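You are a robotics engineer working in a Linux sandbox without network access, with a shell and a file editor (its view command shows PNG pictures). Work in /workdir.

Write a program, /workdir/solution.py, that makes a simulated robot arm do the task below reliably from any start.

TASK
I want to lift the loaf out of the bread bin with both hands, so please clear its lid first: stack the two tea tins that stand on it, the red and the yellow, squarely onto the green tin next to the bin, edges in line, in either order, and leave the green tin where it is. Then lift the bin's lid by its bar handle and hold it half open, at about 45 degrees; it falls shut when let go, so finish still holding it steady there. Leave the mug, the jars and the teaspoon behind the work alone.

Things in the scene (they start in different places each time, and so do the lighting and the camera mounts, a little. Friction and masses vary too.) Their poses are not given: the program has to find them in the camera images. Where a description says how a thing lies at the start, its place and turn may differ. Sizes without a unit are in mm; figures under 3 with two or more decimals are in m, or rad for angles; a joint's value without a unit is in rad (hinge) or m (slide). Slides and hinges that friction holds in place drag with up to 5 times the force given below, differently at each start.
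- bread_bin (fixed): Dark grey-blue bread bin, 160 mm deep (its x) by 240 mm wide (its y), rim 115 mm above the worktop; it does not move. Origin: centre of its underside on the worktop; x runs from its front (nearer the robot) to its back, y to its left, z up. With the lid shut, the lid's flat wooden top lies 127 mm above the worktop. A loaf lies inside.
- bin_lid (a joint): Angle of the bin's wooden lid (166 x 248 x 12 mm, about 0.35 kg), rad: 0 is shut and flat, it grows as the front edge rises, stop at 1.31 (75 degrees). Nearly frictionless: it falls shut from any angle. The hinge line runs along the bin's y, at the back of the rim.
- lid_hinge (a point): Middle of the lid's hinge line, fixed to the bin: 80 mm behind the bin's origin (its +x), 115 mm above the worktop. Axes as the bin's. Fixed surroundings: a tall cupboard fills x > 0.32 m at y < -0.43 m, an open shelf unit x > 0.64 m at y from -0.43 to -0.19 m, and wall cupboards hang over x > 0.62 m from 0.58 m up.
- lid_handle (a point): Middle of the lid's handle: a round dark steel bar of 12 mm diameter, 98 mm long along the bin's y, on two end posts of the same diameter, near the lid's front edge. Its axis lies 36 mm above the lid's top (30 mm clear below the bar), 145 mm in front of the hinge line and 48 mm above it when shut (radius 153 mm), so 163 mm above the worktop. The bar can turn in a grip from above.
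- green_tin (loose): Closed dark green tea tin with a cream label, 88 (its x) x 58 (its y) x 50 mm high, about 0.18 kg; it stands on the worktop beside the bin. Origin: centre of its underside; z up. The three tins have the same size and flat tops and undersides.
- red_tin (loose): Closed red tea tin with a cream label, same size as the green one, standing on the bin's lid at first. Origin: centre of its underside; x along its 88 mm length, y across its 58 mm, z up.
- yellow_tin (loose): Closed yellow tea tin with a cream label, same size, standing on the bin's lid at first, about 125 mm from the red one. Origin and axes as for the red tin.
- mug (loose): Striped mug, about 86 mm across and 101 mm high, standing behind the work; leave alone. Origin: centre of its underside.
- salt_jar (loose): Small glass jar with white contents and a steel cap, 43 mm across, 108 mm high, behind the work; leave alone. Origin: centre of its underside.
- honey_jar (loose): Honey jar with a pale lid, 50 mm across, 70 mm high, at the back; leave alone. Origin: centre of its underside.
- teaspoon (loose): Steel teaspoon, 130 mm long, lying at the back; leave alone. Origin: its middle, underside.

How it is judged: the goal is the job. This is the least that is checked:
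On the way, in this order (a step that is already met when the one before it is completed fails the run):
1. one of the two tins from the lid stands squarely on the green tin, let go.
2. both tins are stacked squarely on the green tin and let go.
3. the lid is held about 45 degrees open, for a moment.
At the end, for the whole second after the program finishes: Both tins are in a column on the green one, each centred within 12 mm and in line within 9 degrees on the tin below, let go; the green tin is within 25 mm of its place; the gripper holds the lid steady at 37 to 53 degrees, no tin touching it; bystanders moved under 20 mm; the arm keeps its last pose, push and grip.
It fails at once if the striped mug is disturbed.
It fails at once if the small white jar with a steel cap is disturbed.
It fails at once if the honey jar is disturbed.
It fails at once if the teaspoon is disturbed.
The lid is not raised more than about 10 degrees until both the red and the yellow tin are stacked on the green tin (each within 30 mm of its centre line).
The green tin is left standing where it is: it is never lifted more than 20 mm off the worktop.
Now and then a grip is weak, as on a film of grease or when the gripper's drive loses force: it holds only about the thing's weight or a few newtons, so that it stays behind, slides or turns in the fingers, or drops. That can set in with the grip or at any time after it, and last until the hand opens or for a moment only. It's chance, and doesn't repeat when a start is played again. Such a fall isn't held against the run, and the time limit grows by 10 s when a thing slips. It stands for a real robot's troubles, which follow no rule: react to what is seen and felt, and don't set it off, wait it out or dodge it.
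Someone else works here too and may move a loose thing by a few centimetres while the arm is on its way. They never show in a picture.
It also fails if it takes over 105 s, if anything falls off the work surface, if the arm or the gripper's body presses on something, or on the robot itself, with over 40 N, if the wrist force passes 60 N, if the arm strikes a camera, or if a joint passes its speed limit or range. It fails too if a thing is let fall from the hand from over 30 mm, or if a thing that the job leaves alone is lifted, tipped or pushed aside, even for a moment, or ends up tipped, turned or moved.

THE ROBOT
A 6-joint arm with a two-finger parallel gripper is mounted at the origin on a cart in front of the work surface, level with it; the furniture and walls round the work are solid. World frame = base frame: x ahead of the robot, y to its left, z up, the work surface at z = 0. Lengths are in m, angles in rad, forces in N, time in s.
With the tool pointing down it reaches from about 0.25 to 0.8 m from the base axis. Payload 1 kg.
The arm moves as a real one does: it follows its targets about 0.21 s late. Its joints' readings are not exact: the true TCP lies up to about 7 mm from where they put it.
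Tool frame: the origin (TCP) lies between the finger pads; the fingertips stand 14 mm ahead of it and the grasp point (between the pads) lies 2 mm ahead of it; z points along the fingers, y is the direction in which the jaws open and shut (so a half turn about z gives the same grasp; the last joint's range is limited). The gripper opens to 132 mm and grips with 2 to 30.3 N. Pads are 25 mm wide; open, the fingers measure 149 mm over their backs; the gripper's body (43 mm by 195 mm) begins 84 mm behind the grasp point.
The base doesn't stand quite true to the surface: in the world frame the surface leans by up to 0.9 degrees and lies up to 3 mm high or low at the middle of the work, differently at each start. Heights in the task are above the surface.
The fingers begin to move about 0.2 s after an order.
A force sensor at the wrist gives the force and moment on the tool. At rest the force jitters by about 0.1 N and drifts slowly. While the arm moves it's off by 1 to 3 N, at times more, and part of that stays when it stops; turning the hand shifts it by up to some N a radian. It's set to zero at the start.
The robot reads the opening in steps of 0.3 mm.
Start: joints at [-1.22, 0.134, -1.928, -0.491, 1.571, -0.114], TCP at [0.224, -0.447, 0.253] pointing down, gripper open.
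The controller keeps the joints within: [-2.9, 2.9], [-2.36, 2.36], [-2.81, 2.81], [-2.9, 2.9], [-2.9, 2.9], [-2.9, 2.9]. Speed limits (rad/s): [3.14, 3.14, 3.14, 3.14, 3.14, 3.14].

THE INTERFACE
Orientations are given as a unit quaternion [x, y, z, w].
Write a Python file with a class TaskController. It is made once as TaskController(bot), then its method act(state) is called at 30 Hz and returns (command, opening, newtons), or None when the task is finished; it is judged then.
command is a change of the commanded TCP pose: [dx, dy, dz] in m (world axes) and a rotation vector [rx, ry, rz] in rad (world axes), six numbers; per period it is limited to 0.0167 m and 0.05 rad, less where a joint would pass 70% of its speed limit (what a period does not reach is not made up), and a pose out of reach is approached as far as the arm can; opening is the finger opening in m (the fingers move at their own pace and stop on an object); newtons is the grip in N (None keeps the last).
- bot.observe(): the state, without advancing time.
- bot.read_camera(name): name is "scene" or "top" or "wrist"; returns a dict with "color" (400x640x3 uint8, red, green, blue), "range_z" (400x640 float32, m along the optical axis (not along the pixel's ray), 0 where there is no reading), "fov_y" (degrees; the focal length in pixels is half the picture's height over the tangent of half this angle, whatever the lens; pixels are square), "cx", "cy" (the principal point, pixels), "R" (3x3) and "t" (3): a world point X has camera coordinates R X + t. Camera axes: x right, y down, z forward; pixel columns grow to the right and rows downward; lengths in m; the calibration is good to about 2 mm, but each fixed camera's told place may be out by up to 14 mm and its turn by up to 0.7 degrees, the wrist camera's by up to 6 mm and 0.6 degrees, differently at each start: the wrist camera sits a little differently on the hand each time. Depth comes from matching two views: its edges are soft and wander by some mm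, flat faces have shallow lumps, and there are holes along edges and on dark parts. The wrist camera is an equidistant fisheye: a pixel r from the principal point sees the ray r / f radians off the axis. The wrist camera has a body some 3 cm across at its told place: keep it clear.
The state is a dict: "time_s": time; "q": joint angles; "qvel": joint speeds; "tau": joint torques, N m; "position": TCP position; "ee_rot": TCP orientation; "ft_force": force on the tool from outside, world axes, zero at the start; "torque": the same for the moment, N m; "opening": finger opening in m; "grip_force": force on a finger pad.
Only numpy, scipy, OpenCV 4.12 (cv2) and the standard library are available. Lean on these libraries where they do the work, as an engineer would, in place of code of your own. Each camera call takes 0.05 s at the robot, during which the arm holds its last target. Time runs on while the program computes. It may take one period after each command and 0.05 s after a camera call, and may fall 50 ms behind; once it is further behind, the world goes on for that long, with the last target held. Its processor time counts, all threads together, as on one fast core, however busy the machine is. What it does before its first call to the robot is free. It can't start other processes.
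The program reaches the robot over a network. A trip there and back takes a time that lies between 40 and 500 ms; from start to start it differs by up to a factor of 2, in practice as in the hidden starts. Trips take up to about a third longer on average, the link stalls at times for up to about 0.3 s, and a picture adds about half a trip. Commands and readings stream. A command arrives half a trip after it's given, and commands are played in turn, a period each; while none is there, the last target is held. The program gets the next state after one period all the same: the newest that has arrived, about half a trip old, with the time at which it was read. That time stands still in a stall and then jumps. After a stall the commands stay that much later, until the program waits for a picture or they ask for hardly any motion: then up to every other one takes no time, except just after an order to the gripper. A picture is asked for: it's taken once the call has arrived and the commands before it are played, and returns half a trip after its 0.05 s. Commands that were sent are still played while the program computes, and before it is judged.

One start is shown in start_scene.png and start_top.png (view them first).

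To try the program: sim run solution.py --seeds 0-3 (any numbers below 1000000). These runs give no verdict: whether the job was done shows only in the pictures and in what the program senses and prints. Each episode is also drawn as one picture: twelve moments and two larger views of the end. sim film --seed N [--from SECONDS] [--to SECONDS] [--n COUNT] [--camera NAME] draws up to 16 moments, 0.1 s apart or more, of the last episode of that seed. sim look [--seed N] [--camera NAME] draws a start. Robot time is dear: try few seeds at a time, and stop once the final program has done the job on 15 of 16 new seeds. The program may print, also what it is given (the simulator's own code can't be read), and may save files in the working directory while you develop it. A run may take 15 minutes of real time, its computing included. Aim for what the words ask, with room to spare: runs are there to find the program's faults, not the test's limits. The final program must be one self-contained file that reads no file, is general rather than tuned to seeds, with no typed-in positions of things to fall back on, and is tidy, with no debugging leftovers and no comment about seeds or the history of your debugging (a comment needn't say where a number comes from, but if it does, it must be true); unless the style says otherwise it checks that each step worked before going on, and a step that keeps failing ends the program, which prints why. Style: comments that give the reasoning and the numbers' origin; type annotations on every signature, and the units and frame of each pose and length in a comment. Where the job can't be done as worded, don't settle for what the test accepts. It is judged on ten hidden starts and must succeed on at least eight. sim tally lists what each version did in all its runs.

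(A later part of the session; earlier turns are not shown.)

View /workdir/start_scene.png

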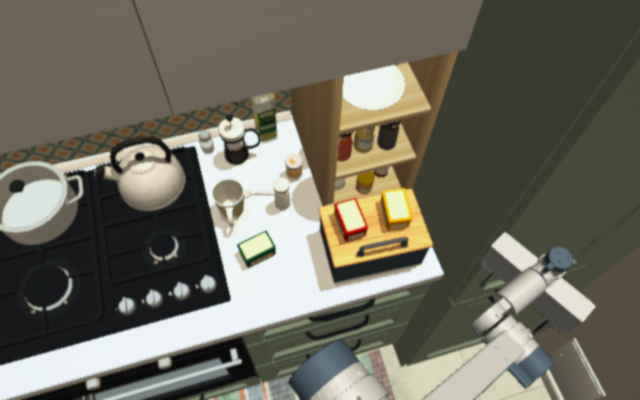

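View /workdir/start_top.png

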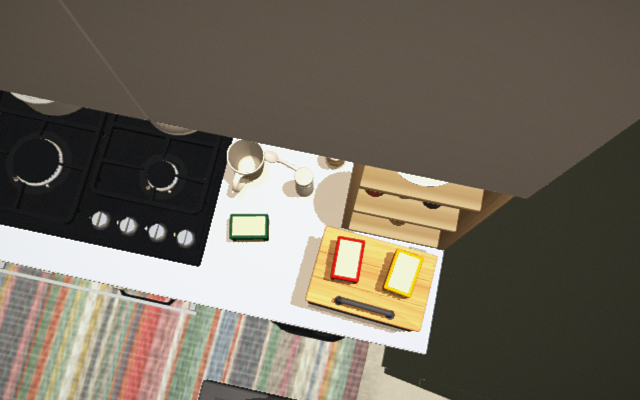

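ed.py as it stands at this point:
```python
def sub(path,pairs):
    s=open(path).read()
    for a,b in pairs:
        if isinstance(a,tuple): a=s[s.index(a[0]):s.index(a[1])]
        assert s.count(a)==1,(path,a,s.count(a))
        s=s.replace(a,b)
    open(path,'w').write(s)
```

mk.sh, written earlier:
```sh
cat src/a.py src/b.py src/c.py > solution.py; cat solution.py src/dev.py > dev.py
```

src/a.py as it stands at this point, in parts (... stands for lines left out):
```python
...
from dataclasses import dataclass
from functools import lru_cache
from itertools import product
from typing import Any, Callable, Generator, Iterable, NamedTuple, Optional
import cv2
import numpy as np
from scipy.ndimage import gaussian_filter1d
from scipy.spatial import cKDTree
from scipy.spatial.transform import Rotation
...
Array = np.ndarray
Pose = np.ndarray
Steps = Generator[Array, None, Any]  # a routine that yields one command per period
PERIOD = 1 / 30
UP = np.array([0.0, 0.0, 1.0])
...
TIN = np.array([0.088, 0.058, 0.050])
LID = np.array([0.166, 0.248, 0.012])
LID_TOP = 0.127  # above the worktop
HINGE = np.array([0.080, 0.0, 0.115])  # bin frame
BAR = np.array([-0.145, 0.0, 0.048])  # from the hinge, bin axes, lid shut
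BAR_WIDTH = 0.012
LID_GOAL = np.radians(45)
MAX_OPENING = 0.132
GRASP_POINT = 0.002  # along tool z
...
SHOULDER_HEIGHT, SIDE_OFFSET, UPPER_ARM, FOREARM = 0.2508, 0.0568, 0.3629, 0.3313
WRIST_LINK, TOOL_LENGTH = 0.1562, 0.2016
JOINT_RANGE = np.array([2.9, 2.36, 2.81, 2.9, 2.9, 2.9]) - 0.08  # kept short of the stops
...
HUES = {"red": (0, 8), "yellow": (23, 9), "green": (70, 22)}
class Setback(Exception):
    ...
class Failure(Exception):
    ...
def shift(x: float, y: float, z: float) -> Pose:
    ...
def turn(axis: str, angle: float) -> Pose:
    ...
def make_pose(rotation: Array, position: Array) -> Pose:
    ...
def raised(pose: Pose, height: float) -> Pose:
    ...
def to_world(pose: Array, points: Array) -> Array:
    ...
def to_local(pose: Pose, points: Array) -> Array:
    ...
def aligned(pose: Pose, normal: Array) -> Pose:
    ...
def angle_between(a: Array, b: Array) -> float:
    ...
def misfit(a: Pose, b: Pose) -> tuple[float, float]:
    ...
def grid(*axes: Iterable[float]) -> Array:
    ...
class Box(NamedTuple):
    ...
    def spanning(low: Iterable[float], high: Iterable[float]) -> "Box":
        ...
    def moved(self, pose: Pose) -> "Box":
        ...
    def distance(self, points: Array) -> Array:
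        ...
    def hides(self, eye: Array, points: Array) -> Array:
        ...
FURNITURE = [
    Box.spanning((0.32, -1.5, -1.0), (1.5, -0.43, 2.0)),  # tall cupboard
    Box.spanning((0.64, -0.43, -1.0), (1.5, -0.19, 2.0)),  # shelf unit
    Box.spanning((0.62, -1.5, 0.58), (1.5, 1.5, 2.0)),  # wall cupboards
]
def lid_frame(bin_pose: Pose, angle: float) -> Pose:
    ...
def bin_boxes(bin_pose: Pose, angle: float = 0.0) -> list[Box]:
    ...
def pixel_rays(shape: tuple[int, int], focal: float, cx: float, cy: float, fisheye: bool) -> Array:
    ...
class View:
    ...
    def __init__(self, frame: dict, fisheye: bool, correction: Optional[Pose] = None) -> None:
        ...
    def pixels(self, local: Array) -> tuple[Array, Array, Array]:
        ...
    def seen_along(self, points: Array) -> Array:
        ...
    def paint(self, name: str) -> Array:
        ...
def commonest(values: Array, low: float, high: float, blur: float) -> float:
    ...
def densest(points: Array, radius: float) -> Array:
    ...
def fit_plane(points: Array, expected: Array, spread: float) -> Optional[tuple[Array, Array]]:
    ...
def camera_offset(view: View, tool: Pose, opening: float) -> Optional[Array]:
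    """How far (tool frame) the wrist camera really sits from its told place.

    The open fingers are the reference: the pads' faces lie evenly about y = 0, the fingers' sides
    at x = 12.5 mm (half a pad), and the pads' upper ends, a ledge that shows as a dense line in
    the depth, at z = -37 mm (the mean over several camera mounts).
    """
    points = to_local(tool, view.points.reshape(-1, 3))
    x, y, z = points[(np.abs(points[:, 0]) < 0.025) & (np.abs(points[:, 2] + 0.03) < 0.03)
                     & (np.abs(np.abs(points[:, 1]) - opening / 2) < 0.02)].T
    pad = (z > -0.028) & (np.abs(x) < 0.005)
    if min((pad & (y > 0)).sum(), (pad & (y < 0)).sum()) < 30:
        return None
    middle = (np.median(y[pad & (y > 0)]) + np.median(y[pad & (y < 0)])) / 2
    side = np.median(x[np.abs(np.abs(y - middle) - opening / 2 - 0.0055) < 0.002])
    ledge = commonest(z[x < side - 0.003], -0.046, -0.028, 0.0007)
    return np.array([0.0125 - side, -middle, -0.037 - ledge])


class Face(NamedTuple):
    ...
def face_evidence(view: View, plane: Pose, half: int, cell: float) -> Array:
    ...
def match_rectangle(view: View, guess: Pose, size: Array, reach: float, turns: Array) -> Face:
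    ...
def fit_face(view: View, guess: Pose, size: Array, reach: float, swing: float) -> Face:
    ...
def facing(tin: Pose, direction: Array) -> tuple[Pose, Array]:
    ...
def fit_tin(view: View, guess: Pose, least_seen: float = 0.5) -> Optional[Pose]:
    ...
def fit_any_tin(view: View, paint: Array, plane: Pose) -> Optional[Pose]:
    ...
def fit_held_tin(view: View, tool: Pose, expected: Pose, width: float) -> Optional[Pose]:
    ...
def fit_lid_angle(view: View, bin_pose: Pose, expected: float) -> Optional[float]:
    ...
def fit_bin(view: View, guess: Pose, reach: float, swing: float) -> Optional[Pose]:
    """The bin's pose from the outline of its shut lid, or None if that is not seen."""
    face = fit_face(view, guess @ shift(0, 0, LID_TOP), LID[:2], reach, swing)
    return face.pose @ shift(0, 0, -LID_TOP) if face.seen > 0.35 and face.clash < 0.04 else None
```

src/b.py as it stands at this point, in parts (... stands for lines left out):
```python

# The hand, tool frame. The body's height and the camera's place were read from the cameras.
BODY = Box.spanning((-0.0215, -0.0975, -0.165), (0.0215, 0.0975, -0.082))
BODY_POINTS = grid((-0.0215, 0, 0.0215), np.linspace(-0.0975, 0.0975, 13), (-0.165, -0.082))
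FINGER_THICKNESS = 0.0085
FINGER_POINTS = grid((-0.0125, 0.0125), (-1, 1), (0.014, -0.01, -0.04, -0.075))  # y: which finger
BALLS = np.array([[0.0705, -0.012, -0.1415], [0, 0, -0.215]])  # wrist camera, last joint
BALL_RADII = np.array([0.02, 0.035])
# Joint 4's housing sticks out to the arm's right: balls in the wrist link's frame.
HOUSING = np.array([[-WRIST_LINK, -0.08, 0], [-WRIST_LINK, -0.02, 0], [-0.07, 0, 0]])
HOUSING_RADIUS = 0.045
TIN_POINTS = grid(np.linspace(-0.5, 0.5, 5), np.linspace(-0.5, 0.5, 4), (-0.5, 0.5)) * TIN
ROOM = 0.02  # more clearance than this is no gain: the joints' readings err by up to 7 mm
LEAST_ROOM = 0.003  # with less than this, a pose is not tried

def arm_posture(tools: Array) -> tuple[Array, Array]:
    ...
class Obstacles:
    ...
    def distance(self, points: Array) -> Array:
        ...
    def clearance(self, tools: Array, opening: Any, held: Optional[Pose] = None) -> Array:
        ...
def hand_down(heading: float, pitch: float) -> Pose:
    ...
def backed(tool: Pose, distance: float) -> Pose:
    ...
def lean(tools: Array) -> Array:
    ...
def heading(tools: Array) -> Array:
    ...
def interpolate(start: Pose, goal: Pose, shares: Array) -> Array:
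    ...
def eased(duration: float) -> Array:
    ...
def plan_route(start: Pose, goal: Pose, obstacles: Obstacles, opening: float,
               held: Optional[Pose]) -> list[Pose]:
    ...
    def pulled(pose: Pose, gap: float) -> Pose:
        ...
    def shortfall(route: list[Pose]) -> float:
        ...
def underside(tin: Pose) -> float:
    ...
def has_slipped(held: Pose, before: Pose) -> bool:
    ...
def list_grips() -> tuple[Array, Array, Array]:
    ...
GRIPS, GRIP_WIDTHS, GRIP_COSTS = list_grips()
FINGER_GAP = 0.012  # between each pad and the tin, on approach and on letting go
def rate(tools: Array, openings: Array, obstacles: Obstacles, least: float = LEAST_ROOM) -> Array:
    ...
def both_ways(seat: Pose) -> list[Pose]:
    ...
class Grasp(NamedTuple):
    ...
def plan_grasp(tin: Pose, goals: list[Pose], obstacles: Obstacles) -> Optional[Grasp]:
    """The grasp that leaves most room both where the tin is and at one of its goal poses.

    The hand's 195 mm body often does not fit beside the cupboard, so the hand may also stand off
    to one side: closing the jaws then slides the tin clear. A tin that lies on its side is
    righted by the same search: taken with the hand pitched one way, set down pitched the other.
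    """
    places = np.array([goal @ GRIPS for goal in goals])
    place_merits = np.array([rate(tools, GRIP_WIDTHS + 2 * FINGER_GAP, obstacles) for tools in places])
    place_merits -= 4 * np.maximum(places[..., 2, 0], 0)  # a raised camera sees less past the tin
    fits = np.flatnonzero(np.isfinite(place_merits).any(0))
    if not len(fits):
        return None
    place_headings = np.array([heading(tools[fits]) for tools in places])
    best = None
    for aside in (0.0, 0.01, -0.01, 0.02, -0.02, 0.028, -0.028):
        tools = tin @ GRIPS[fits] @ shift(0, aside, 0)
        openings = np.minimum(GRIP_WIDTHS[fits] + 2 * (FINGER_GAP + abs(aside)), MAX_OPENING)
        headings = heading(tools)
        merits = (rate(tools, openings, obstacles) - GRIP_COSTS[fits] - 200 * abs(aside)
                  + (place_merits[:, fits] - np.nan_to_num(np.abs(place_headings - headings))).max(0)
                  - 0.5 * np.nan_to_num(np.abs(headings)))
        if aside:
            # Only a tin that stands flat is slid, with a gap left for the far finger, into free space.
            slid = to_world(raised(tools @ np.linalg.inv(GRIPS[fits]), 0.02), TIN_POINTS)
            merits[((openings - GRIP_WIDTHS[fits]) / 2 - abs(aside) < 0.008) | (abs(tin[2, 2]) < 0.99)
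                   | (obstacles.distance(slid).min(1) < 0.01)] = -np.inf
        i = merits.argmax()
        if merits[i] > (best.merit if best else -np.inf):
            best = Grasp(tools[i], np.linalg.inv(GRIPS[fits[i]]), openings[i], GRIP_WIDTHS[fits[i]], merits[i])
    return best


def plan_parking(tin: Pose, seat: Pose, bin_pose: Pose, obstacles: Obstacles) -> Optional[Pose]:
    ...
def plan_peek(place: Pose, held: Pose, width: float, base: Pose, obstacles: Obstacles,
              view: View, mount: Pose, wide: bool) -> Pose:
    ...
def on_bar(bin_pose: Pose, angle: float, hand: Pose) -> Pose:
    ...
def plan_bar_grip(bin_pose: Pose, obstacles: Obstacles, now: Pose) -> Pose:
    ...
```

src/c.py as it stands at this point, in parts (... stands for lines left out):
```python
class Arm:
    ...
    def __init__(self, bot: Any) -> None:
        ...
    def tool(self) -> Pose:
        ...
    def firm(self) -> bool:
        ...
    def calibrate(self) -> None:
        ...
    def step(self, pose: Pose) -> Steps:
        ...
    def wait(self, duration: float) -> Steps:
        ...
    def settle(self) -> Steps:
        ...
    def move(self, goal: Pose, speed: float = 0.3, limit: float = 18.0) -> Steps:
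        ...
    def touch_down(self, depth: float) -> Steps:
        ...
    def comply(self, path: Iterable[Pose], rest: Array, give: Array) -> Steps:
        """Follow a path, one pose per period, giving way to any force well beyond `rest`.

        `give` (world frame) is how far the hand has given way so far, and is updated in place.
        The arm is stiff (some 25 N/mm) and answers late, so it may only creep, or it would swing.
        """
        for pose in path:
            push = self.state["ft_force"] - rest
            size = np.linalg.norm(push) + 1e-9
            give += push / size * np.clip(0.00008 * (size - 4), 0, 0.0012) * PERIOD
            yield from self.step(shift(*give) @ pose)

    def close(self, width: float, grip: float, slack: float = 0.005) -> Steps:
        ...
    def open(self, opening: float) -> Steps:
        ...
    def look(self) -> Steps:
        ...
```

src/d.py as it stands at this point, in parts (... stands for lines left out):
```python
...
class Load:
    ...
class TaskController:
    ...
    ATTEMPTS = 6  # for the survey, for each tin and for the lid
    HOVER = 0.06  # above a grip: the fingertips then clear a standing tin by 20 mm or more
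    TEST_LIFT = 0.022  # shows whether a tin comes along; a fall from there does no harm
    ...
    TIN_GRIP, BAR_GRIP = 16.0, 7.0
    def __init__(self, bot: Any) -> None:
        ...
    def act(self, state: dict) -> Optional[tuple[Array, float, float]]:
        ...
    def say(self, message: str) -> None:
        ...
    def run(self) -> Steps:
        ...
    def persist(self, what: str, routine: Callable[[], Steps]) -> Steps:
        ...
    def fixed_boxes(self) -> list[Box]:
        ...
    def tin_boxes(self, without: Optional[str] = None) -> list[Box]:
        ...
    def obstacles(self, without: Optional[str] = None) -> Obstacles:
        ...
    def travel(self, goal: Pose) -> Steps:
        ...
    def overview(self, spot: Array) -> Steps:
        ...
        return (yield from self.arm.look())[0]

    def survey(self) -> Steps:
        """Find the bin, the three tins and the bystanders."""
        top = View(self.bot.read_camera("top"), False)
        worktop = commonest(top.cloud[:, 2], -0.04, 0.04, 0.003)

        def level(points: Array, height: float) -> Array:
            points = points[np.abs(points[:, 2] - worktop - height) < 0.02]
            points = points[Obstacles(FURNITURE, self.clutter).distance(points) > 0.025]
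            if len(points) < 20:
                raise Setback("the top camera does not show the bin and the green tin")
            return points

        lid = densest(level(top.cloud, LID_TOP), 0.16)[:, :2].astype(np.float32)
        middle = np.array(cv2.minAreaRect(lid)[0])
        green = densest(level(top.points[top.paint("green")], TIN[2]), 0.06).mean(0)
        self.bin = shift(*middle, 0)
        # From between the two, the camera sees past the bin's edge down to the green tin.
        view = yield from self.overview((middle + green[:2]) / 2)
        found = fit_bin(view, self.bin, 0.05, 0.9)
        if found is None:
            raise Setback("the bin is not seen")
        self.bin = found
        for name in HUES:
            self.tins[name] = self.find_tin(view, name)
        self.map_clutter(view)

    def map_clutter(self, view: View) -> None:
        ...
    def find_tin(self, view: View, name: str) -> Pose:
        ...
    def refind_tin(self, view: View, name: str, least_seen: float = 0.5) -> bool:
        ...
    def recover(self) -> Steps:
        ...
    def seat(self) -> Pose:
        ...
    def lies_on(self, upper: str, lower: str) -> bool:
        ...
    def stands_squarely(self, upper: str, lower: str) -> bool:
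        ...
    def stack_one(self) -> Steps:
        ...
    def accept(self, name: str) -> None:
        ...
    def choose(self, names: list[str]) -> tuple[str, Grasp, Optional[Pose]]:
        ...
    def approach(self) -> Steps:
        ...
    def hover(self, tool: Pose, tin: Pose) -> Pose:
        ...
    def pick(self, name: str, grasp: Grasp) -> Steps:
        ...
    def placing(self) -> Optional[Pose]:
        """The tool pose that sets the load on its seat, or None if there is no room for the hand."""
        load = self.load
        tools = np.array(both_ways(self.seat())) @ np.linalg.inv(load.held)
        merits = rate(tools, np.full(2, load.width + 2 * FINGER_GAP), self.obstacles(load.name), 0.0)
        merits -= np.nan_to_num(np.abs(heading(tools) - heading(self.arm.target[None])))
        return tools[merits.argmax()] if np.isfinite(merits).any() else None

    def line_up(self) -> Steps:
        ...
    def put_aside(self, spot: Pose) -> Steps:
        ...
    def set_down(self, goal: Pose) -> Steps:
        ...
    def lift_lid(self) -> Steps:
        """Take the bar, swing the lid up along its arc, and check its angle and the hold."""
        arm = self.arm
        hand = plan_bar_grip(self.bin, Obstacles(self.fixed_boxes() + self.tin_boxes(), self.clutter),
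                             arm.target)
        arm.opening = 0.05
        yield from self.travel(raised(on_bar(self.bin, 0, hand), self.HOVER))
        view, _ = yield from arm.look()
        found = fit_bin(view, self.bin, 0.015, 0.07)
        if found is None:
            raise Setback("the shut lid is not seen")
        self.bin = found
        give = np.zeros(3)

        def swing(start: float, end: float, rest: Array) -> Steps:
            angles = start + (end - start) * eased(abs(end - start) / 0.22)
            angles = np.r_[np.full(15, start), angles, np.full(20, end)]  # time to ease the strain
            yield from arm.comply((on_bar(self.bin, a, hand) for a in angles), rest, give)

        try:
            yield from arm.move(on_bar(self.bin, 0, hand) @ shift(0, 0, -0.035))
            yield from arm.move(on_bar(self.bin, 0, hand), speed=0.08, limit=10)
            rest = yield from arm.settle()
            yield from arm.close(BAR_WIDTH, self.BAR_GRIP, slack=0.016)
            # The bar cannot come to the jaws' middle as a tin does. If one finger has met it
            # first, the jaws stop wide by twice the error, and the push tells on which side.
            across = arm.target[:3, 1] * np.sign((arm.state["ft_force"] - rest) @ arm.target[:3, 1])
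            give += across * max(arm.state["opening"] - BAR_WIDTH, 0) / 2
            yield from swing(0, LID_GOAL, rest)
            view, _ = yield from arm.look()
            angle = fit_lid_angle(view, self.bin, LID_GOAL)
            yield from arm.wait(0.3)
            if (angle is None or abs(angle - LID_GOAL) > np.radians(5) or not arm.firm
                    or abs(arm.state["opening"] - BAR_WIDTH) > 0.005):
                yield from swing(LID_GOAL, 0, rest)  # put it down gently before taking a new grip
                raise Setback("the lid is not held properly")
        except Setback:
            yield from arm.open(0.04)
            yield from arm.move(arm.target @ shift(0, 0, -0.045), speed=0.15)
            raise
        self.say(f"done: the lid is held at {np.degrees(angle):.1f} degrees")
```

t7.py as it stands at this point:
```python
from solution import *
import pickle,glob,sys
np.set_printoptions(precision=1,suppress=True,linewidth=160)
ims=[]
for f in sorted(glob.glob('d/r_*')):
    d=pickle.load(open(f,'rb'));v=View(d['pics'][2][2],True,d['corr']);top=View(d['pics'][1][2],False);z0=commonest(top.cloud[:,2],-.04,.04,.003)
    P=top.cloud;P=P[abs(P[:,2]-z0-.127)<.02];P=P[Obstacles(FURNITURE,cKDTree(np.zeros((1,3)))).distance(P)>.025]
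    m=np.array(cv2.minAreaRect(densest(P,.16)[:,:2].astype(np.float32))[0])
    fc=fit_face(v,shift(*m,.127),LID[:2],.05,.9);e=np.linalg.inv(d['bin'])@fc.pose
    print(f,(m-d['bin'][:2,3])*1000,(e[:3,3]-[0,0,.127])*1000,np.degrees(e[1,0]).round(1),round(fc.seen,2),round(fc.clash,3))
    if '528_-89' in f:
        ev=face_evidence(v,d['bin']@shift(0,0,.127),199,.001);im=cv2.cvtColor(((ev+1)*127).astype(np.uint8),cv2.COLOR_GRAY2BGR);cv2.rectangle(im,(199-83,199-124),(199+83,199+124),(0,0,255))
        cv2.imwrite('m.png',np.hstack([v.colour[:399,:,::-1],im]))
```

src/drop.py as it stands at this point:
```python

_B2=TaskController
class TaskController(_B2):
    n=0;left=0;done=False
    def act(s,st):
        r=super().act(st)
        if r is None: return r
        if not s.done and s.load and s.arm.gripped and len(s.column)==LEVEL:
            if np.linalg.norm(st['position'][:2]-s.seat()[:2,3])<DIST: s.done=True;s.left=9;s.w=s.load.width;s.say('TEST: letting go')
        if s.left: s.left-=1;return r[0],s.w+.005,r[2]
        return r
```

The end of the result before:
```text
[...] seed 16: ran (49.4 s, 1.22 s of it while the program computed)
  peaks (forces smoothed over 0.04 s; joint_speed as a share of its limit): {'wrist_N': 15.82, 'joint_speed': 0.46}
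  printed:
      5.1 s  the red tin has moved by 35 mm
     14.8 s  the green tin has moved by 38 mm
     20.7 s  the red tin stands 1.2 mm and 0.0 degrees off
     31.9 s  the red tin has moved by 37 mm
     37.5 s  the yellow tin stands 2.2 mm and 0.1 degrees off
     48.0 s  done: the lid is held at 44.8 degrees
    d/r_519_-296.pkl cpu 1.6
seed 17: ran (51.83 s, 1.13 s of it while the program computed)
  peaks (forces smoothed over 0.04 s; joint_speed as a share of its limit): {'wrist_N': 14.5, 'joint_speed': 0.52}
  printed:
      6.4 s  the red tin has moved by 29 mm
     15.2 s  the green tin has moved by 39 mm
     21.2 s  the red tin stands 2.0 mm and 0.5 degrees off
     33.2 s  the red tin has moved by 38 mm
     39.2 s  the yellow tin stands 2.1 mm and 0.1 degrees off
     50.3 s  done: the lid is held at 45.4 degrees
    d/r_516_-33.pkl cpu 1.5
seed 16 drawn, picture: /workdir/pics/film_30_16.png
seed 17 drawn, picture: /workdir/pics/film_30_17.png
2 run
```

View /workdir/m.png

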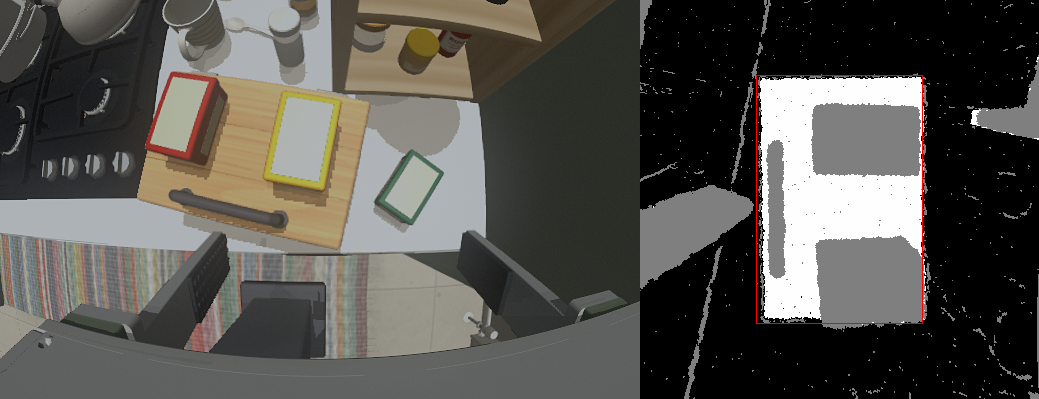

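```bash
cd /workdir; python3 - <<'E'
from ed import sub
sub('src/a.py',[("face.seen > 0.35","face.seen > 0.3"),("at z = -37 mm (the mean over several camera mounts)","at z = -37 mm (about the mean over six camera mounts)")])
sub('src/b.py',[
("np.nan_to_num(np.abs(place_headings - headings))","np.abs(place_headings - headings)"),
("0.5 * np.nan_to_num(np.abs(headings))","0.5 * np.abs(headings)"),
("BALL_RADII = np.array([0.02, 0.035])","BALL_RADII = np.array([0.02, 0.035])  # the camera's 15 mm, plus its mounting error"),
("# Joint 4's housing sticks out to the arm's right: balls in the wrist link's frame.","# Joint 4's housing, seen to stick out 0.11 m to the arm's right: balls in the wrist link's frame."),
])
sub('src/c.py',[
('''            give += push''','''            if size > 42:  # more than the jaws can pass on, so something is jammed
                raise Setback("the hand is jammed")
            give += push'''),
])
sub('src/d.py',[
("np.nan_to_num(np.abs(heading(tools) - heading(self.arm.target[None])))","np.abs(heading(tools) - heading(self.arm.target[None]))"),
(('        def level(points','        self.bin = shift(*middle'),'''        def locate(points: Array, low: float, high: float, radius: float) -> Array:
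            """World x, y of the main cluster between two heights above the worktop."""
            points = points[(points[:, 2] > worktop + low) & (points[:, 2] < worktop + high)]
            points = points[Obstacles(FURNITURE, self.clutter).distance(points) > 0.025]
            if len(points) < 20:
                raise Setback("the top camera does not show the bin and the green tin")
            return np.median(densest(points, radius)[:, :2], axis=0)

        middle = locate(top.cloud, LID_TOP - 0.012, LID_TOP + TIN[2] + 0.012, 0.16)
        green = locate(top.points[top.paint("green")], TIN[2] - 0.02, TIN[2] + 0.02, 0.06)
'''),
("(middle + green[:2]) / 2","(middle + green) / 2"),
("fit_bin(view, self.bin, 0.05, 0.9)","fit_bin(view, self.bin, 0.07, 0.9)"),
("fit_bin(view, self.bin, 0.015, 0.07)","fit_bin(view, self.bin, 0.02, 0.07)"),
('''            yield from arm.wait(0.3)
            if (angle is None''','''            if angle is None and fit_lid_angle(view, self.bin, 0) is not None:
                raise Setback("the lid has fallen shut")
            yield from arm.wait(0.3)
            if (angle is None'''),
])
E
sh mk.sh; python3 - <<'E'
s=open('t7.py').read()
s=s.replace("abs(P[:,2]-z0-.127)<.02","(P[:,2]-z0>.115)&(P[:,2]-z0<.189)").replace("np.array(cv2.minAreaRect(densest(P,.16)[:,:2].astype(np.float32))[0])","np.median(densest(P,.16)[:,:2],axis=0)").replace(".05,.9",".07,.9")
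exec(s)
E
cat > src/ld.py <<'E'

_B2=TaskController
class TaskController(_B2):
    left=0;done=False
    def act(s,st):
        r=super().act(st)
        if r is None: return r
        if not s.done and len(s.column)==3 and s.arm.gripped and st['position'][2]>.185: s.done=True;s.left=15;s.say('TEST: letting go')
        if s.left: s.left-=1;return r[0],.06,r[2]
        return r
E
cat dev.py src/ld.py > ld.py; sim run ld.py --seeds 18
```

```bash
cd /workdir; sed -n '/^# -* planning/,$p' solution.py; awk 'length>110' solution.py; wc -l solution.py
```

```text
d/r_504_-177.pkl [-2.2  3.2] [ 1.2 -0.5  0.5] 0.3 0.53 0.0
d/r_507_-261.pkl [1.6 5.5] [ 0.5 -0.2  1.2] 0.5 0.5 0.0
d/r_507_-34.pkl [-4.5 -9.4] [ 1.2 -0.4 -1.3] 0.3 0.52 0.0
d/r_508_-261.pkl [1.1 5.5] [-0.1 -0.   0. ] 0.0 0.5 0.0
d/r_509_-271.pkl [11.2 13.1] [2.8 0.2 2.2] -0.4 0.5 0.0
d/r_512_-242.pkl [-6.5 21.3] [ 2.4  2.1 -0.8] -0.4 0.51 0.0
d/r_512_-40.pkl [-23.1  -0.4] [ 0.1 -3.6 -3. ] 0.2 0.5 0.002
d/r_514_-285.pkl [-10.9  22.9] [1.8 0.4 0.7] -0.9 0.5 0.0
d/r_515_-27.pkl [-3.2 -4.2] [ 2.1 -3.6 -1. ] -0.6 0.49 0.003
d/r_516_-33.pkl [-15.7  21.2] [ 1.9 -2.  -1. ] -0.0 0.53 0.0
d/r_517_-31.pkl [-5.3 -0.6] [0.2 0.1 0. ] -0.1 0.49 0.003
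d/r_517_-36.pkl [-5.3  6.8] [ 0.3  0.  -0.8] 0.0 0.51 0.0
d/r_517_-45.pkl [-14.2   4.3] [ 0.3 -2.9 -0.8] -0.2 0.53 0.001
d/r_519_-296.pkl [-12.2   0.5] [ 2.2 -0.9  0.5] -0.8 0.5 0.0
d/r_520_-274.pkl [7.7 7.6] [ 1.7 -1.5  1.5] -0.1 0.5 0.0
d/r_520_-45.pkl [-6.1 -3.3] [ 0.7 -0.6 -0.8] 0.7 0.5 0.001
d/r_521_-45.pkl [-6.8 -2.7] [-0. -0.  0.] 0.0 0.5 0.001
d/r_522_-292.pkl [-1.7 13.5] [1.7 2.2 1. ] -0.2 0.49 0.0
d/r_523_-47.pkl [2.4 3.4] [-1.   1.3 -0.8] -0.0 0.53 0.0
d/r_524_-267.pkl [-2.6  8.2] [-1.7 -0.3  0.7] -0.8 0.44 0.0
d/r_524_-47.pkl [2.3 3.2] [-1.1  1.1 -0.8] -0.0 0.53 0.0
d/r_528_-89.pkl [10.7  9.2] [ 3.3  0.6 -0.8] -0.4 0.51 0.0
d/r_537_-91.pkl [ 1.9 10.7] [-5.5  0.1  0. ] 0.6 0.51 0.0
seed 18: ran (50.8 s, 0.78 s of it while the program computed)
  peaks (forces smoothed over 0.04 s; joint_speed as a share of its limit): {'wrist_N': 17.1, 'joint_speed': 0.53}
  printed:
     16.4 s  the yellow tin stands 2.4 mm and 0.3 degrees off
     30.7 s  the red tin stands 2.5 mm and 0.3 degrees off
     36.9 s  TEST: letting go
     39.3 s  lifting the lid: it slipped out of the fingers
     49.3 s  done: the lid is held at 44.9 degrees
    d/r_527_-282.pkl cpu 1.2
seed 18 drawn, picture: /workdir/pics/film_31_18.png
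1 run
```

```text
# ---------------------------------------------------------------------------- planning

# The hand, tool frame. The body's height and the camera's place were read from the cameras.
BODY = Box.spanning((-0.0215, -0.0975, -0.165), (0.0215, 0.0975, -0.082))
BODY_POINTS = grid((-0.0215, 0, 0.0215), np.linspace(-0.0975, 0.0975, 13), (-0.165, -0.082))
FINGER_THICKNESS = 0.0085
FINGER_POINTS = grid((-0.0125, 0.0125), (-1, 1), (0.014, -0.01, -0.04, -0.075))  # y: which finger
BALLS = np.array([[0.0705, -0.012, -0.1415], [0, 0, -0.215]])  # wrist camera, last joint
BALL_RADII = np.array([0.02, 0.035])  # the camera's 15 mm, plus its mounting error
# Joint 4's housing, seen to stick out 0.11 m to the arm's right: balls in the wrist link's frame.
HOUSING = np.array([[-WRIST_LINK, -0.08, 0], [-WRIST_LINK, -0.02, 0], [-0.07, 0, 0]])
HOUSING_RADIUS = 0.045
TIN_POINTS = grid(np.linspace(-0.5, 0.5, 5), np.linspace(-0.5, 0.5, 4), (-0.5, 0.5)) * TIN
ROOM = 0.02  # more clearance than this is no gain: the joints' readings err by up to 7 mm
LEAST_ROOM = 0.003  # with less than this, a pose is not tried


def arm_posture(tools: Array) -> tuple[Array, Array]:
    """Joint angles (n, 6) for tool poses (n, 4, 4), NaN if out of reach, and the wrist link's poses."""
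    wrist = tools[:, :3, 3] - TOOL_LENGTH * tools[:, :3, 2]
    radius = np.hypot(wrist[:, 0], wrist[:, 1])
    q1 = np.arctan2(wrist[:, 1], wrist[:, 0]) - np.arcsin(SIDE_OFFSET / radius)
    base = Rotation.from_euler("z", q1)
    rest = base.inv() * Rotation.from_matrix(tools[:, :3, :3]) * Rotation.from_euler("x", np.pi)
    pitch, roll, spin = rest.as_euler("YXZ").T
    out = np.sqrt(radius ** 2 - SIDE_OFFSET ** 2) - WRIST_LINK * np.cos(pitch)
    up = wrist[:, 2] + WRIST_LINK * np.sin(pitch) - SHOULDER_HEIGHT
    cosine = (out ** 2 + up ** 2 - UPPER_ARM ** 2 - FOREARM ** 2) / (2 * UPPER_ARM * FOREARM)
    bend = np.arccos(np.where(np.abs(cosine) < 0.97, cosine, np.nan))
    q2 = np.arctan2(out, up) - np.arctan2(FOREARM * np.sin(bend), UPPER_ARM + FOREARM * np.cos(bend))
    links = np.tile(np.eye(4), (len(tools), 1, 1))
    links[:, :3, :3], links[:, :3, 3] = (base * Rotation.from_euler("y", pitch)).as_matrix(), wrist
    return np.column_stack([q1, q2, -bend, pitch + np.pi / 2 - q2 - bend, roll + np.pi / 2, -spin]), links


@dataclass
class Obstacles:
    """What the arm must keep clear of, world frame."""
    boxes: list[Box]
    clutter: cKDTree  # points on the bystanders and the hob

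    def distance(self, points: Array) -> Array:
        """Distance of points (..., 3) from the nearest obstacle; exact up to 5 cm."""
        nearest = np.min([box.distance(points) for box in self.boxes], axis=0)
        low = points[..., 2] < self.clutter.maxes[2] + 0.03
        nearest[low] = np.minimum(nearest[low], self.clutter.query(
            points[low], distance_upper_bound=0.05)[0])
        return nearest

    def clearance(self, tools: Array, opening: Any, held: Optional[Pose] = None) -> Array:
        """The least gap round arm, hand and held tin (tool frame) at each tool pose (n, 4, 4),
        at most ROOM; -1 where the joints cannot go. `opening` is one value or one per pose."""
        joints, links = arm_posture(tools)
        fingers = np.tile(FINGER_POINTS, (len(tools), 1, 1))
        fingers[..., 1] *= np.reshape(opening, (-1, 1)) / 2 + FINGER_THICKNESS
        # The fingers work among things measured from close by, so they get 6 mm of credit.
        parts = [(to_world(tools, BODY_POINTS), 0.0), (to_world(tools, fingers), -0.006),
                 (to_world(tools, BALLS), BALL_RADII), (to_world(links, HOUSING), HOUSING_RADIUS)]
        if held is not None:
            parts.append((to_world(tools @ held, TIN_POINTS), 0.0))
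        gaps = np.min([(self.distance(points) - radius).min(1) for points, radius in parts], axis=0)
        return np.where((np.abs(joints) < JOINT_RANGE).all(1), np.minimum(gaps, ROOM), -1.0)


def hand_down(heading: float, pitch: float) -> Pose:
    """A tool orientation: pointing down with its x at the heading, then pitched about the jaws'
    axis (positive: the fingers swing towards the camera's side)."""
    return turn("z", heading) @ turn("x", np.pi) @ turn("y", pitch)


def backed(tool: Pose, distance: float) -> Pose:
    """The tool pose drawn back as nearly upward as it can without moving along the jaws' axis."""
    direction = UP - tool[2, 1] * tool[:3, 1]
    return shift(*direction * distance / np.linalg.norm(direction)) @ tool


def lean(tools: Array) -> Array:
    """How far each tool pose points from straight down."""
    return np.arccos(np.clip(-tools[..., 2, 2], -1, 1))


def heading(tools: Array) -> Array:
    """Each tool pose's turn about world z, counted so that it never crosses joint 6's dead zone."""
    joints = arm_posture(tools)[0]
    return joints[:, 0] - joints[:, 5]


def interpolate(start: Pose, goal: Pose, shares: Array) -> Array:
    """Poses on the straight way from start to goal. The turn about world z is split off and made
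    the way joint 6 can go; that also keeps a carried tin level."""
    first = Rotation.from_matrix(start[:3, :3])
    change = Rotation.from_matrix(goal[:3, :3]) * first.inv()
    twist = 2 * np.arctan2(*change.as_quat()[2:])
    wanted = np.diff(heading(np.array([start, goal])))[0]
    twist += 2 * np.pi * np.round((wanted - twist) / (2 * np.pi))
    tip = (Rotation.from_euler("z", -twist) * change).as_rotvec()
    poses = np.tile(np.eye(4), (len(shares), 1, 1))
    poses[:, :3, :3] = (Rotation.from_euler("z", twist * shares)
                        * Rotation.from_rotvec(np.outer(shares, tip)) * first).as_matrix()
    poses[:, :3, 3] = start[:3, 3] + np.outer(shares, goal[:3, 3] - start[:3, 3])
    return poses


def eased(duration: float) -> Array:
    """Shares of a move, one per period: `duration` at full speed, eased in and out over 0.3 s."""
    speeds = np.convolve(np.ones(int(duration / PERIOD) + 1), np.hanning(11)[1:-1])
    return np.cumsum(speeds) / speeds.sum()


def plan_route(start: Pose, goal: Pose, obstacles: Obstacles, opening: float,
               held: Optional[Pose]) -> list[Pose]:
    """Waypoints to the goal: straight if that is clear, else the lowest clear way over the top
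    (so a tin that slips falls least), if need be turning the hand away from the furniture."""
    def pulled(pose: Pose, gap: float) -> Pose:
        x, y, z = pose[:3, 3]
        return make_pose(pose[:3, :3], np.array([min(x, 0.64 - gap), max(y, -0.43 + gap), z]))

    def shortfall(route: list[Pose]) -> float:
        legs = zip([start] + route, route)
        tools = np.concatenate([interpolate(a, b, np.linspace(0, 1, 6 if np.allclose(
            a[:3, :3], b[:3, :3]) and np.allclose(a[:2, 3], b[:2, 3]) else 24)) for a, b in legs])
        gaps = obstacles.clearance(tools, opening, held)
        # Close to its ends a route may be as tight as the ends themselves are.
        needs = [gaps[i] - 0.002 + 0.1 * np.linalg.norm(tools[:, :2, 3] - tools[i, :2, 3], axis=1)
                 for i in (0, -1)]
        return float((np.minimum(np.minimum(*needs), 0.017) - gaps).max())

    routes = [[goal]]
    for extra in (0.0, 0.025, 0.05, 0.09, 0.14):
        height = max(start[2, 3], goal[2, 3]) + extra
        a, b = raised(start, height - start[2, 3]), raised(goal, height - goal[2, 3])
        routes += [[a, b, goal]] + [[a, pulled(a, gap), pulled(b, gap), b, goal] for gap in (0.13, 0.2)]
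    shortfalls = []
    for route in routes:
        shortfalls.append(shortfall(route))
        if shortfalls[-1] <= 0:
            return route
    if min(shortfalls) > 0.008:
        raise Setback("no clear way for the hand")
    return routes[int(np.argmin(shortfalls))]


def underside(tin: Pose) -> float:
    """World height of a tin's lowest corner."""
    return float(to_world(tin, TIN_POINTS)[:, 2].min())


def has_slipped(held: Pose, before: Pose) -> bool:
    """Whether a tin (tool frame) has slid or turned between the pads by more than the measuring
    error."""
    return (np.linalg.norm((held - before)[[0, 2], 3]) > 0.007
            or angle_between(held[:3, 2], before[:3, 2]) > 0.1)


def list_grips() -> tuple[Array, Array, Array]:
    """Every way to hold a tin: tool poses in its frame, its width between the jaws, and a cost.

    The jaws close along any of its axes, the hand comes from any side, and the pads cover its
    middle (so its weight hardly turns it) or, for a higher hand, reach only 15 mm in.
    """
    tools, widths, costs = [], [], []
    axes = np.eye(3)
    for axis, sign, shallow, step in product(range(3), (1, -1), (0, 1), range(48)):
        y = sign * axes[axis]
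        z = np.cos(step * np.pi / 24) * axes[axis - 1] + np.sin(step * np.pi / 24) * axes[axis - 2]
        short = shallow * (0.5 / np.max(np.abs(z) / TIN) - 0.015)
        tools.append(make_pose(np.column_stack([np.cross(y, z), y, z]), -z * (GRASP_POINT + 0.002 + short)))
        widths.append(TIN[axis])
        costs.append(200 * short + (axis == 0))
    return np.array(tools), np.array(widths), np.array(costs)


GRIPS, GRIP_WIDTHS, GRIP_COSTS = list_grips()
FINGER_GAP = 0.012  # between each pad and the tin, on approach and on letting go


def rate(tools: Array, openings: Array, obstacles: Obstacles, least: float = LEAST_ROOM) -> Array:
    """The merit of working at each tool pose: millimetres of clearance, less a little for a
    leaning hand; -inf where it does not fit, leans past 57 degrees or has a finger underneath."""
    merits = np.full(len(tools), -np.inf)
    usable = (lean(tools) < 1.0) & (np.abs(tools[:, 2, 1]) < 0.7)
    if usable.any():
        gaps = obstacles.clearance(tools[usable], openings[usable])
        merits[usable] = np.where(gaps >= least, 1000 * gaps - 3 * lean(tools[usable]), -np.inf)
    return merits


def both_ways(seat: Pose) -> list[Pose]:
    """An upright tin fills its seat just as well after a half turn."""
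    return [seat, seat @ turn("z", np.pi)]


class Grasp(NamedTuple):
    """A way to take a tin."""
    tool: Pose  # where the jaws start to close
    held: Pose  # the tin in the tool frame once they have closed
    opening: float  # on approach
    width: float  # of the tin between the jaws
    merit: float


def plan_grasp(tin: Pose, goals: list[Pose], obstacles: Obstacles) -> Optional[Grasp]:
    """The grasp that leaves most room both where the tin is and at one of its goal poses.

    The hand's 195 mm body often does not fit beside the cupboard, so the hand may also stand off
    to one side: closing the jaws then slides the tin clear. A tin that lies on its side is
    righted by the same search: taken with the hand pitched one way, set down pitched the other.
    """
    places = np.array([goal @ GRIPS for goal in goals])
    place_merits = np.array([rate(tools, GRIP_WIDTHS + 2 * FINGER_GAP, obstacles) for tools in places])
    place_merits -= 4 * np.maximum(places[..., 2, 0], 0)  # a raised camera sees less past the tin
    fits = np.flatnonzero(np.isfinite(place_merits).any(0))
    if not len(fits):
        return None
    place_headings = np.array([heading(tools[fits]) for tools in places])
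    best = None
    for aside in (0.0, 0.01, -0.01, 0.02, -0.02, 0.028, -0.028):
        tools = tin @ GRIPS[fits] @ shift(0, aside, 0)
        openings = np.minimum(GRIP_WIDTHS[fits] + 2 * (FINGER_GAP + abs(aside)), MAX_OPENING)
        headings = heading(tools)
        merits = (rate(tools, openings, obstacles) - GRIP_COSTS[fits] - 200 * abs(aside)
                  + (place_merits[:, fits] - np.abs(place_headings - headings)).max(0)
                  - 0.5 * np.abs(headings))
        if aside:
            # Only a tin that stands flat is slid, with a gap left for the far finger, into free space.
            slid = to_world(raised(tools @ np.linalg.inv(GRIPS[fits]), 0.02), TIN_POINTS)
            merits[((openings - GRIP_WIDTHS[fits]) / 2 - abs(aside) < 0.008) | (abs(tin[2, 2]) < 0.99)
                   | (obstacles.distance(slid).min(1) < 0.01)] = -np.inf
        i = merits.argmax()
        if merits[i] > (best.merit if best else -np.inf):
            best = Grasp(tools[i], np.linalg.inv(GRIPS[fits[i]]), openings[i], GRIP_WIDTHS[fits[i]], merits[i])
    return best


def plan_parking(tin: Pose, seat: Pose, bin_pose: Pose, obstacles: Obstacles) -> Optional[Pose]:
    """For a fallen tin that no single grasp can right: the best pose on the bin's lid that one
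    grasp can bring it to and another can take it on from."""
    grips, openings = GRIPS[::2], GRIP_WIDTHS[::2] + 2 * FINGER_GAP  # every 15 degrees will do
    at_start = rate(tin @ grips, openings, obstacles)
    at_seat = np.max([rate(goal @ grips, openings, obstacles) for goal in both_ways(seat)], axis=0)
    useful = np.isfinite(at_start) | np.isfinite(at_seat)
    rests = [shift(0, 0, TIN[2] / 2)] + [shift(0, 0, TIN[i] / 2) @ turn(axis, sign * np.pi / 2)
                                         for i, axis in enumerate("yx") for sign in (1, -1)]
    best, best_merit = None, -np.inf
    for y, yaw, rest in product((-0.06, 0.0, 0.06), np.arange(8) * np.pi / 4, rests):
        spot = bin_pose @ shift(0.018, y, LID_TOP) @ turn("z", yaw) @ rest
        if obstacles.distance(to_world(raised(spot, 0.02), TIN_POINTS)).min() < 0.015:
            continue
        there = rate(spot @ grips[useful], openings[useful], obstacles)
        merit = (at_start[useful] + there).max() + (there + at_seat[useful]).max()
        if merit > best_merit:
            best, best_merit = spot, merit
    return best


def plan_peek(place: Pose, held: Pose, width: float, base: Pose, obstacles: Obstacles,
              view: View, mount: Pose, wide: bool) -> Pose:
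    """The tool pose nearest above `place` from which the wrist camera (`mount`: tool frame) sees
    the base tin's top past the held one. Normally a strip with two corners will do, and the load
    stays over the column, where a fall does least harm; `wide` asks for all of it and more."""
    steps = np.array([0.008, 0.016, 0.026, 0.04, 0.06, 0.09])
    offsets = grid(*[np.r_[0, steps, -steps]] * 2, (0.03, 0.065, 0.1))
    tools = np.tile(place, (len(offsets), 1, 1))
    tools[:, :3, 3] += offsets
    half, enough = (0.9, 1.0) if wide else (0.45, 0.2)
    top = to_world(base, grid(np.linspace(-half, half, 10), np.linspace(-half, half, 5), (0.5,)) * TIN)
    in_tool = to_local(place, top - offsets[:, None])
    visible = view.pixels(to_local(mount, in_tool))[2]
    jaws = Box.spanning((-0.0125, -width / 2 - 0.01, -0.082), (0.0125, width / 2 + 0.01, 0.014))
    for box in (Box(held, TIN + 0.004), jaws, BODY):
        visible &= ~box.hides(mount[:3, 3], in_tool)
    for box in obstacles.boxes:
        if box.distance(base[:3, 3]) > 0:
            visible &= ~box.hides((tools @ mount)[:, None, :3, 3], top + 0.002 * UP)
    merits = (np.minimum(visible.mean(1), enough) - 2 * np.linalg.norm(offsets[:, :2], axis=1)
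              - 0.5 * offsets[:, 2])
    likely = np.argsort(-merits)[:200]
< truncated lines 278-570 >
... leave points in mid-air; those lie on steep slopes.
        smooth = cv2.morphologyEx(heights, cv2.MORPH_GRADIENT, np.ones((3, 3))) < 0.012
        points = view.points[smooth & (heights > self.bin[2, 3] + 0.012) & (heights < 0.22)]
        points = np.unique(np.round(points[points[:, 0] > 0.35] / 0.006), axis=0) * 0.006
        known = Obstacles(FURNITURE + bin_boxes(self.bin) + self.tin_boxes(), self.clutter)
        points = points[known.distance(points) > 0.02]
        columns = [points * (1, 1, share) for share in (1, 0.75, 0.5, 0.25)]
        self.clutter = cKDTree(np.concatenate(columns + [self.clutter.data]))

    def find_tin(self, view: View, name: str) -> Pose:
        """Search the picture for a tin by its colour, wherever and however it lies."""
        # The wooden lid can look yellow and the cupboard is green: known solids are ruled out.
        scenery = Obstacles(self.fixed_boxes() + bin_boxes(self.bin), self.clutter)
        paint = view.paint(name)
        points = view.points[paint]
        points = points[(points[:, 2] < 0.24) & (points[:, 0] < 0.8)]
        points = points[scenery.distance(points) > 0.018]
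        if len(points) < 60:
            raise Setback(f"the {name} tin is not seen")
        spot = np.percentile(densest(points, 0.07), (2, 98), axis=0).mean(0)
        near = view.cloud[np.linalg.norm(view.cloud - spot, axis=1) < 0.045]
        plane = fit_plane(near[scenery.distance(near) > 0.012], UP, 0.85)
        if plane is not None:
            middle, normal = plane
            level = angle_between(normal, UP) < 0.07  # within the plane fit's error
            tin = fit_any_tin(view, paint, shift(*middle) if level else aligned(shift(*middle), normal))
            if tin is not None:
                return tin
        raise Setback(f"the {name} tin's pose is not clear")

    def refind_tin(self, view: View, name: str, least_seen: float = 0.5) -> bool:
        """Update a tin's pose from a picture; returns whether it is still about where it was."""
        before = self.tins[name]
        tin = fit_tin(view, before, least_seen)
        self.tins[name] = self.find_tin(view, name) if tin is None else tin
        offset, twist = misfit(before, self.tins[name])
        if tin is not None and offset < 0.009 and twist < 0.1:
            return True
        self.say(f"the {name} tin has moved by {1000 * offset:.0f} mm")
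        return False

    def recover(self) -> Steps:
        """After a fall, find the tin again and see whether it has upset the column."""
        name, fell_at = self.load.name, self.arm.state["position"][:2]
        self.tins.pop(name, None)
        yield from self.arm.move(backed(self.arm.target, max(0.25 - self.arm.target[2, 3], 0)))
        column = self.seat()[:2, 3]
        between = (column + self.bin[:2, 3]) / 2
        for spot in (between, fell_at, column + (column - between) / 2):
            view = yield from self.overview(spot)
            try:
                self.tins[name] = self.find_tin(view, name)
                break
            except Setback as reason:
                self.say(str(reason))
        else:
            raise Setback(f"the {name} tin is lost")
        top = self.column[-1]
        if not self.lies_on(name, top):
            self.refind_tin(view, top, 0.3)
            if top != "green" and not self.stands_squarely(top, self.column[-2]):
                self.say(f"the {top} tin has been knocked out of line")
                self.column.pop()
        self.load = None

    # ------------------------------------------------------------------ stacking

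    def seat(self) -> Pose:
        """Where the next tin belongs."""
        return self.tins[self.column[-1]] @ shift(0, 0, TIN[2])

    def lies_on(self, upper: str, lower: str) -> bool:
        """Whether one tin rests on another, wholly or with one edge."""
        gap = self.tins[upper][:3, 3] - self.tins[lower][:3, 3]
        return bool(np.linalg.norm(gap[:2]) < 0.08 and 0.012 < gap[2] < 0.08)

    def stands_squarely(self, upper: str, lower: str) -> bool:
        """Whether one tin stands on another well within the task's 12 mm and 9 degrees."""
        offset, twist = misfit(self.tins[upper], self.tins[lower])
        rise = self.tins[upper][2, 3] - self.tins[lower][2, 3]
        upright = self.tins[upper][2, 2] > 0
        return upright and offset < 0.007 and twist < np.radians(5) and abs(rise - TIN[2]) < 0.007

    def stack_one(self) -> Steps:
        """Put one more tin on the column, from whatever state the last attempt left."""
        if self.load is not None and self.arm.gripped is None:
            yield from self.recover()
        if self.load is None:
            name, grasp, parking = yield from self.approach()
            if self.stands_squarely(name, self.column[-1]):  # it has fallen into place
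                return self.accept(name)
            yield from self.pick(name, grasp)
            if parking is not None:
                yield from self.put_aside(parking)
        name = self.load.name
        yield from self.set_down((yield from self.line_up()))
        view, _ = yield from self.arm.look()
        tin = fit_tin(view, self.seat())
        if tin is None:
            raise Setback(f"the {name} tin is not on the column")
        self.tins[name], self.load = tin, None
        self.accept(name)

    def accept(self, name: str) -> None:
        """Count a tin as part of the column, if it stands squarely."""
        offset, twist = misfit(self.tins[name], self.seat())
        result = f"the {name} tin stands {1000 * offset:.1f} mm and {np.degrees(twist):.1f} degrees off"
        if not self.stands_squarely(name, self.column[-1]):
            raise Setback(result)
        self.say(result)
        self.column.append(name)

    def choose(self, names: list[str]) -> tuple[str, Grasp, Optional[Pose]]:
        """The handiest of these tins, its grasp, and where to park it if it needs two grasps."""
        plans = [(name, plan_grasp(self.tins[name], both_ways(self.seat()), self.obstacles(name)))
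                 for name in names]
        plans = [(name, grasp, None) for name, grasp in plans if grasp is not None]
        if plans:
            return max(plans, key=lambda plan: plan[1].merit)
        for name in names:
            parking = plan_parking(self.tins[name], self.seat(), self.bin, self.obstacles(name))
            if parking is not None:
                return name, plan_grasp(self.tins[name], [parking], self.obstacles(name)), parking
        raise Failure(f"no room for the hand to stack the {' or '.join(names)} tin")

    def approach(self) -> Steps:
        """Choose a tin and hover over it until a fresh picture confirms where it is; returns what
        `choose` does."""
        loose = [name for name in self.tins if name not in self.column]
        loose = [n for n in loose if not any(self.lies_on(other, n) for other in loose)]
        loose = [n for n in loose if self.lies_on(n, self.column[-1])] or loose
        for _ in range(4):
            name, grasp, parking = self.choose(loose)
            before, loose = self.tins[name], [name]
            self.arm.opening = grasp.opening
            yield from self.travel(self.hover(grasp.tool, before))
            view, _ = yield from self.arm.look()
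            if self.refind_tin(view, name):
                nudge = self.tins[name] @ np.linalg.inv(before)
                return name, grasp._replace(tool=nudge @ grasp.tool), parking
        raise Setback(f"the {name} tin does not stay put")

    def hover(self, tool: Pose, tin: Pose) -> Pose:
        """The tool pose drawn back clear of a tin; further if that is on end or aslant."""
        return backed(tool, self.HOVER + tin[2, 3] - underside(tin) - TIN[2] / 2)

    def pick(self, name: str, grasp: Grasp) -> Steps:
        """Take the tin, lift it a little and see that it has come along."""
        arm, tin = self.arm, self.tins[name]
        hover = self.hover(grasp.tool, tin)
        try:
            yield from arm.move(raised(hover, -0.008))
            yield from arm.move(grasp.tool, speed=0.1, limit=10)
            yield from arm.wait(0.1)
            yield from arm.close(grasp.width, self.TIN_GRIP)
            yield from arm.move(raised(grasp.tool, self.TEST_LIFT), speed=0.1)
            view, tool = yield from arm.look()
            held = fit_held_tin(view, tool, grasp.held, grasp.width)
            if held is None or has_slipped(held, grasp.held) or not arm.firm:
                # Back down by as much as the tin has risen, so that it is not let fall.
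                risen = self.TEST_LIFT if held is None else underside(tool @ held) - underside(tin)
                yield from arm.move(raised(arm.target, -np.clip(risen, 0, self.TEST_LIFT)), speed=0.05)
                yield from arm.wait(0.2)
                raise Setback(f"the {name} tin is not held properly")
        except Setback:
            yield from arm.open(grasp.opening)
            yield from arm.move(hover)
            raise
        self.load = Load(name, held, grasp.width, grasp.tool @ grasp.held)

    def placing(self) -> Optional[Pose]:
        """The tool pose that sets the load on its seat, or None if there is no room for the hand."""
        load = self.load
        tools = np.array(both_ways(self.seat())) @ np.linalg.inv(load.held)
        merits = rate(tools, np.full(2, load.width + 2 * FINGER_GAP), self.obstacles(load.name), 0.0)
        merits -= np.abs(heading(tools) - heading(self.arm.target[None]))
        return tools[merits.argmax()] if np.isfinite(merits).any() else None

    def line_up(self) -> Steps:
        """Carry the load to the column and measure both in one picture, so that the camera's
        errors cancel; returns the tool pose that sets it down."""
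        arm, load, base = self.arm, self.load, self.column[-1]
        wide = confirmed = False
        for _ in range(6):
            goal = self.placing()
            if goal is None:
                yield from self.put_aside(load.source)
            if confirmed:
                return goal
            yield from self.travel(plan_peek(goal, load.held, load.width, self.tins[base],
                                             self.obstacles(load.name), arm.view, arm.mount, wide))
            view, tool = yield from arm.look()
            held = fit_held_tin(view, tool, load.held, load.width)
            if held is None:
                raise Setback(f"the {load.name} tin is not seen between the fingers")
            if has_slipped(held, load.held):
                self.say(f"the {load.name} tin has shifted in the fingers")
            load.held = held
            # If the base is not seen, it has probably been moved to where the load hides it.
            wide = not wide and fit_tin(view, self.tins[base], 0.08) is None
            confirmed = not wide and self.refind_tin(view, base, 0.08)
        raise Setback(f"the {base} tin does not stay put")

    def put_aside(self, spot: Pose) -> Steps:
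        """Set the load down in this pose and start over with a new grasp."""
        name = self.load.name
        yield from self.set_down(spot @ np.linalg.inv(self.load.held))
        self.tins[name], self.load = spot, None
        raise Setback(f"the {name} tin cannot be stacked as it was held, and is set down for a new grasp")

    def set_down(self, goal: Pose) -> Steps:
        """Lower the load until it is borne, at about this tool pose; let go and draw back."""
        arm, load = self.arm, self.load
        resting = goal @ load.held
        yield from self.travel(raised(goal, 0.025))
        yield from arm.move(raised(goal, 0.005), speed=0.06, limit=10)
        if not (yield from arm.touch_down(0.012)):
            # A weak grip lets the tin slide up without a felt push: then it is at its height.
            view, tool = yield from arm.look()
            held = fit_held_tin(view, tool, load.held, load.width)
            if held is not None and underside(tool @ held) < underside(resting) - 0.004:
                yield from arm.move(raised(goal, 0.03), speed=0.1)
                raise Setback(f"nothing bears the {load.name} tin")
        yield from arm.open(load.width + 2 * FINGER_GAP)
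        yield from arm.move(self.hover(arm.target, resting), speed=0.2)

    # ------------------------------------------------------------------ the lid

    def lift_lid(self) -> Steps:
        """Take the bar, swing the lid up along its arc, and check its angle and the hold."""
        arm = self.arm
        hand = plan_bar_grip(self.bin, Obstacles(self.fixed_boxes() + self.tin_boxes(), self.clutter),
                             arm.target)
        arm.opening = 0.05
        yield from self.travel(raised(on_bar(self.bin, 0, hand), self.HOVER))
        view, _ = yield from arm.look()
        found = fit_bin(view, self.bin, 0.02, 0.07)
        if found is None:
            raise Setback("the shut lid is not seen")
        self.bin = found
        give = np.zeros(3)

        def swing(start: float, end: float, rest: Array) -> Steps:
            angles = start + (end - start) * eased(abs(end - start) / 0.22)
            angles = np.r_[np.full(15, start), angles, np.full(20, end)]  # time to ease the strain
            yield from arm.comply((on_bar(self.bin, a, hand) for a in angles), rest, give)

        try:
            yield from arm.move(on_bar(self.bin, 0, hand) @ shift(0, 0, -0.035))
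            yield from arm.move(on_bar(self.bin, 0, hand), speed=0.08, limit=10)
            rest = yield from arm.settle()
            yield from arm.close(BAR_WIDTH, self.BAR_GRIP, slack=0.016)
            # The bar cannot come to the jaws' middle as a tin does. If one finger has met it
            # first, the jaws stop wide by twice the error, and the push tells on which side.
            across = arm.target[:3, 1] * np.sign((arm.state["ft_force"] - rest) @ arm.target[:3, 1])
            give += across * max(arm.state["opening"] - BAR_WIDTH, 0) / 2
            yield from swing(0, LID_GOAL, rest)
            view, _ = yield from arm.look()
            angle = fit_lid_angle(view, self.bin, LID_GOAL)
            if angle is None and fit_lid_angle(view, self.bin, 0) is not None:
                raise Setback("the lid has fallen shut")
            yield from arm.wait(0.3)
            if (angle is None or abs(angle - LID_GOAL) > np.radians(5) or not arm.firm
                    or abs(arm.state["opening"] - BAR_WIDTH) > 0.005):
                yield from swing(LID_GOAL, 0, rest)  # put it down gently before taking a new grip
                raise Setback("the lid is not held properly")
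        except Setback:
            yield from arm.open(0.04)
            yield from arm.move(arm.target @ shift(0, 0, -0.045), speed=0.15)
            raise
        self.say(f"done: the lid is held at {np.degrees(angle):.1f} degrees")
            best = Grasp(tools[i], np.linalg.inv(GRIPS[fits[i]]), openings[i], GRIP_WIDTHS[fits[i]], merits[i])
1244 solution.py
```

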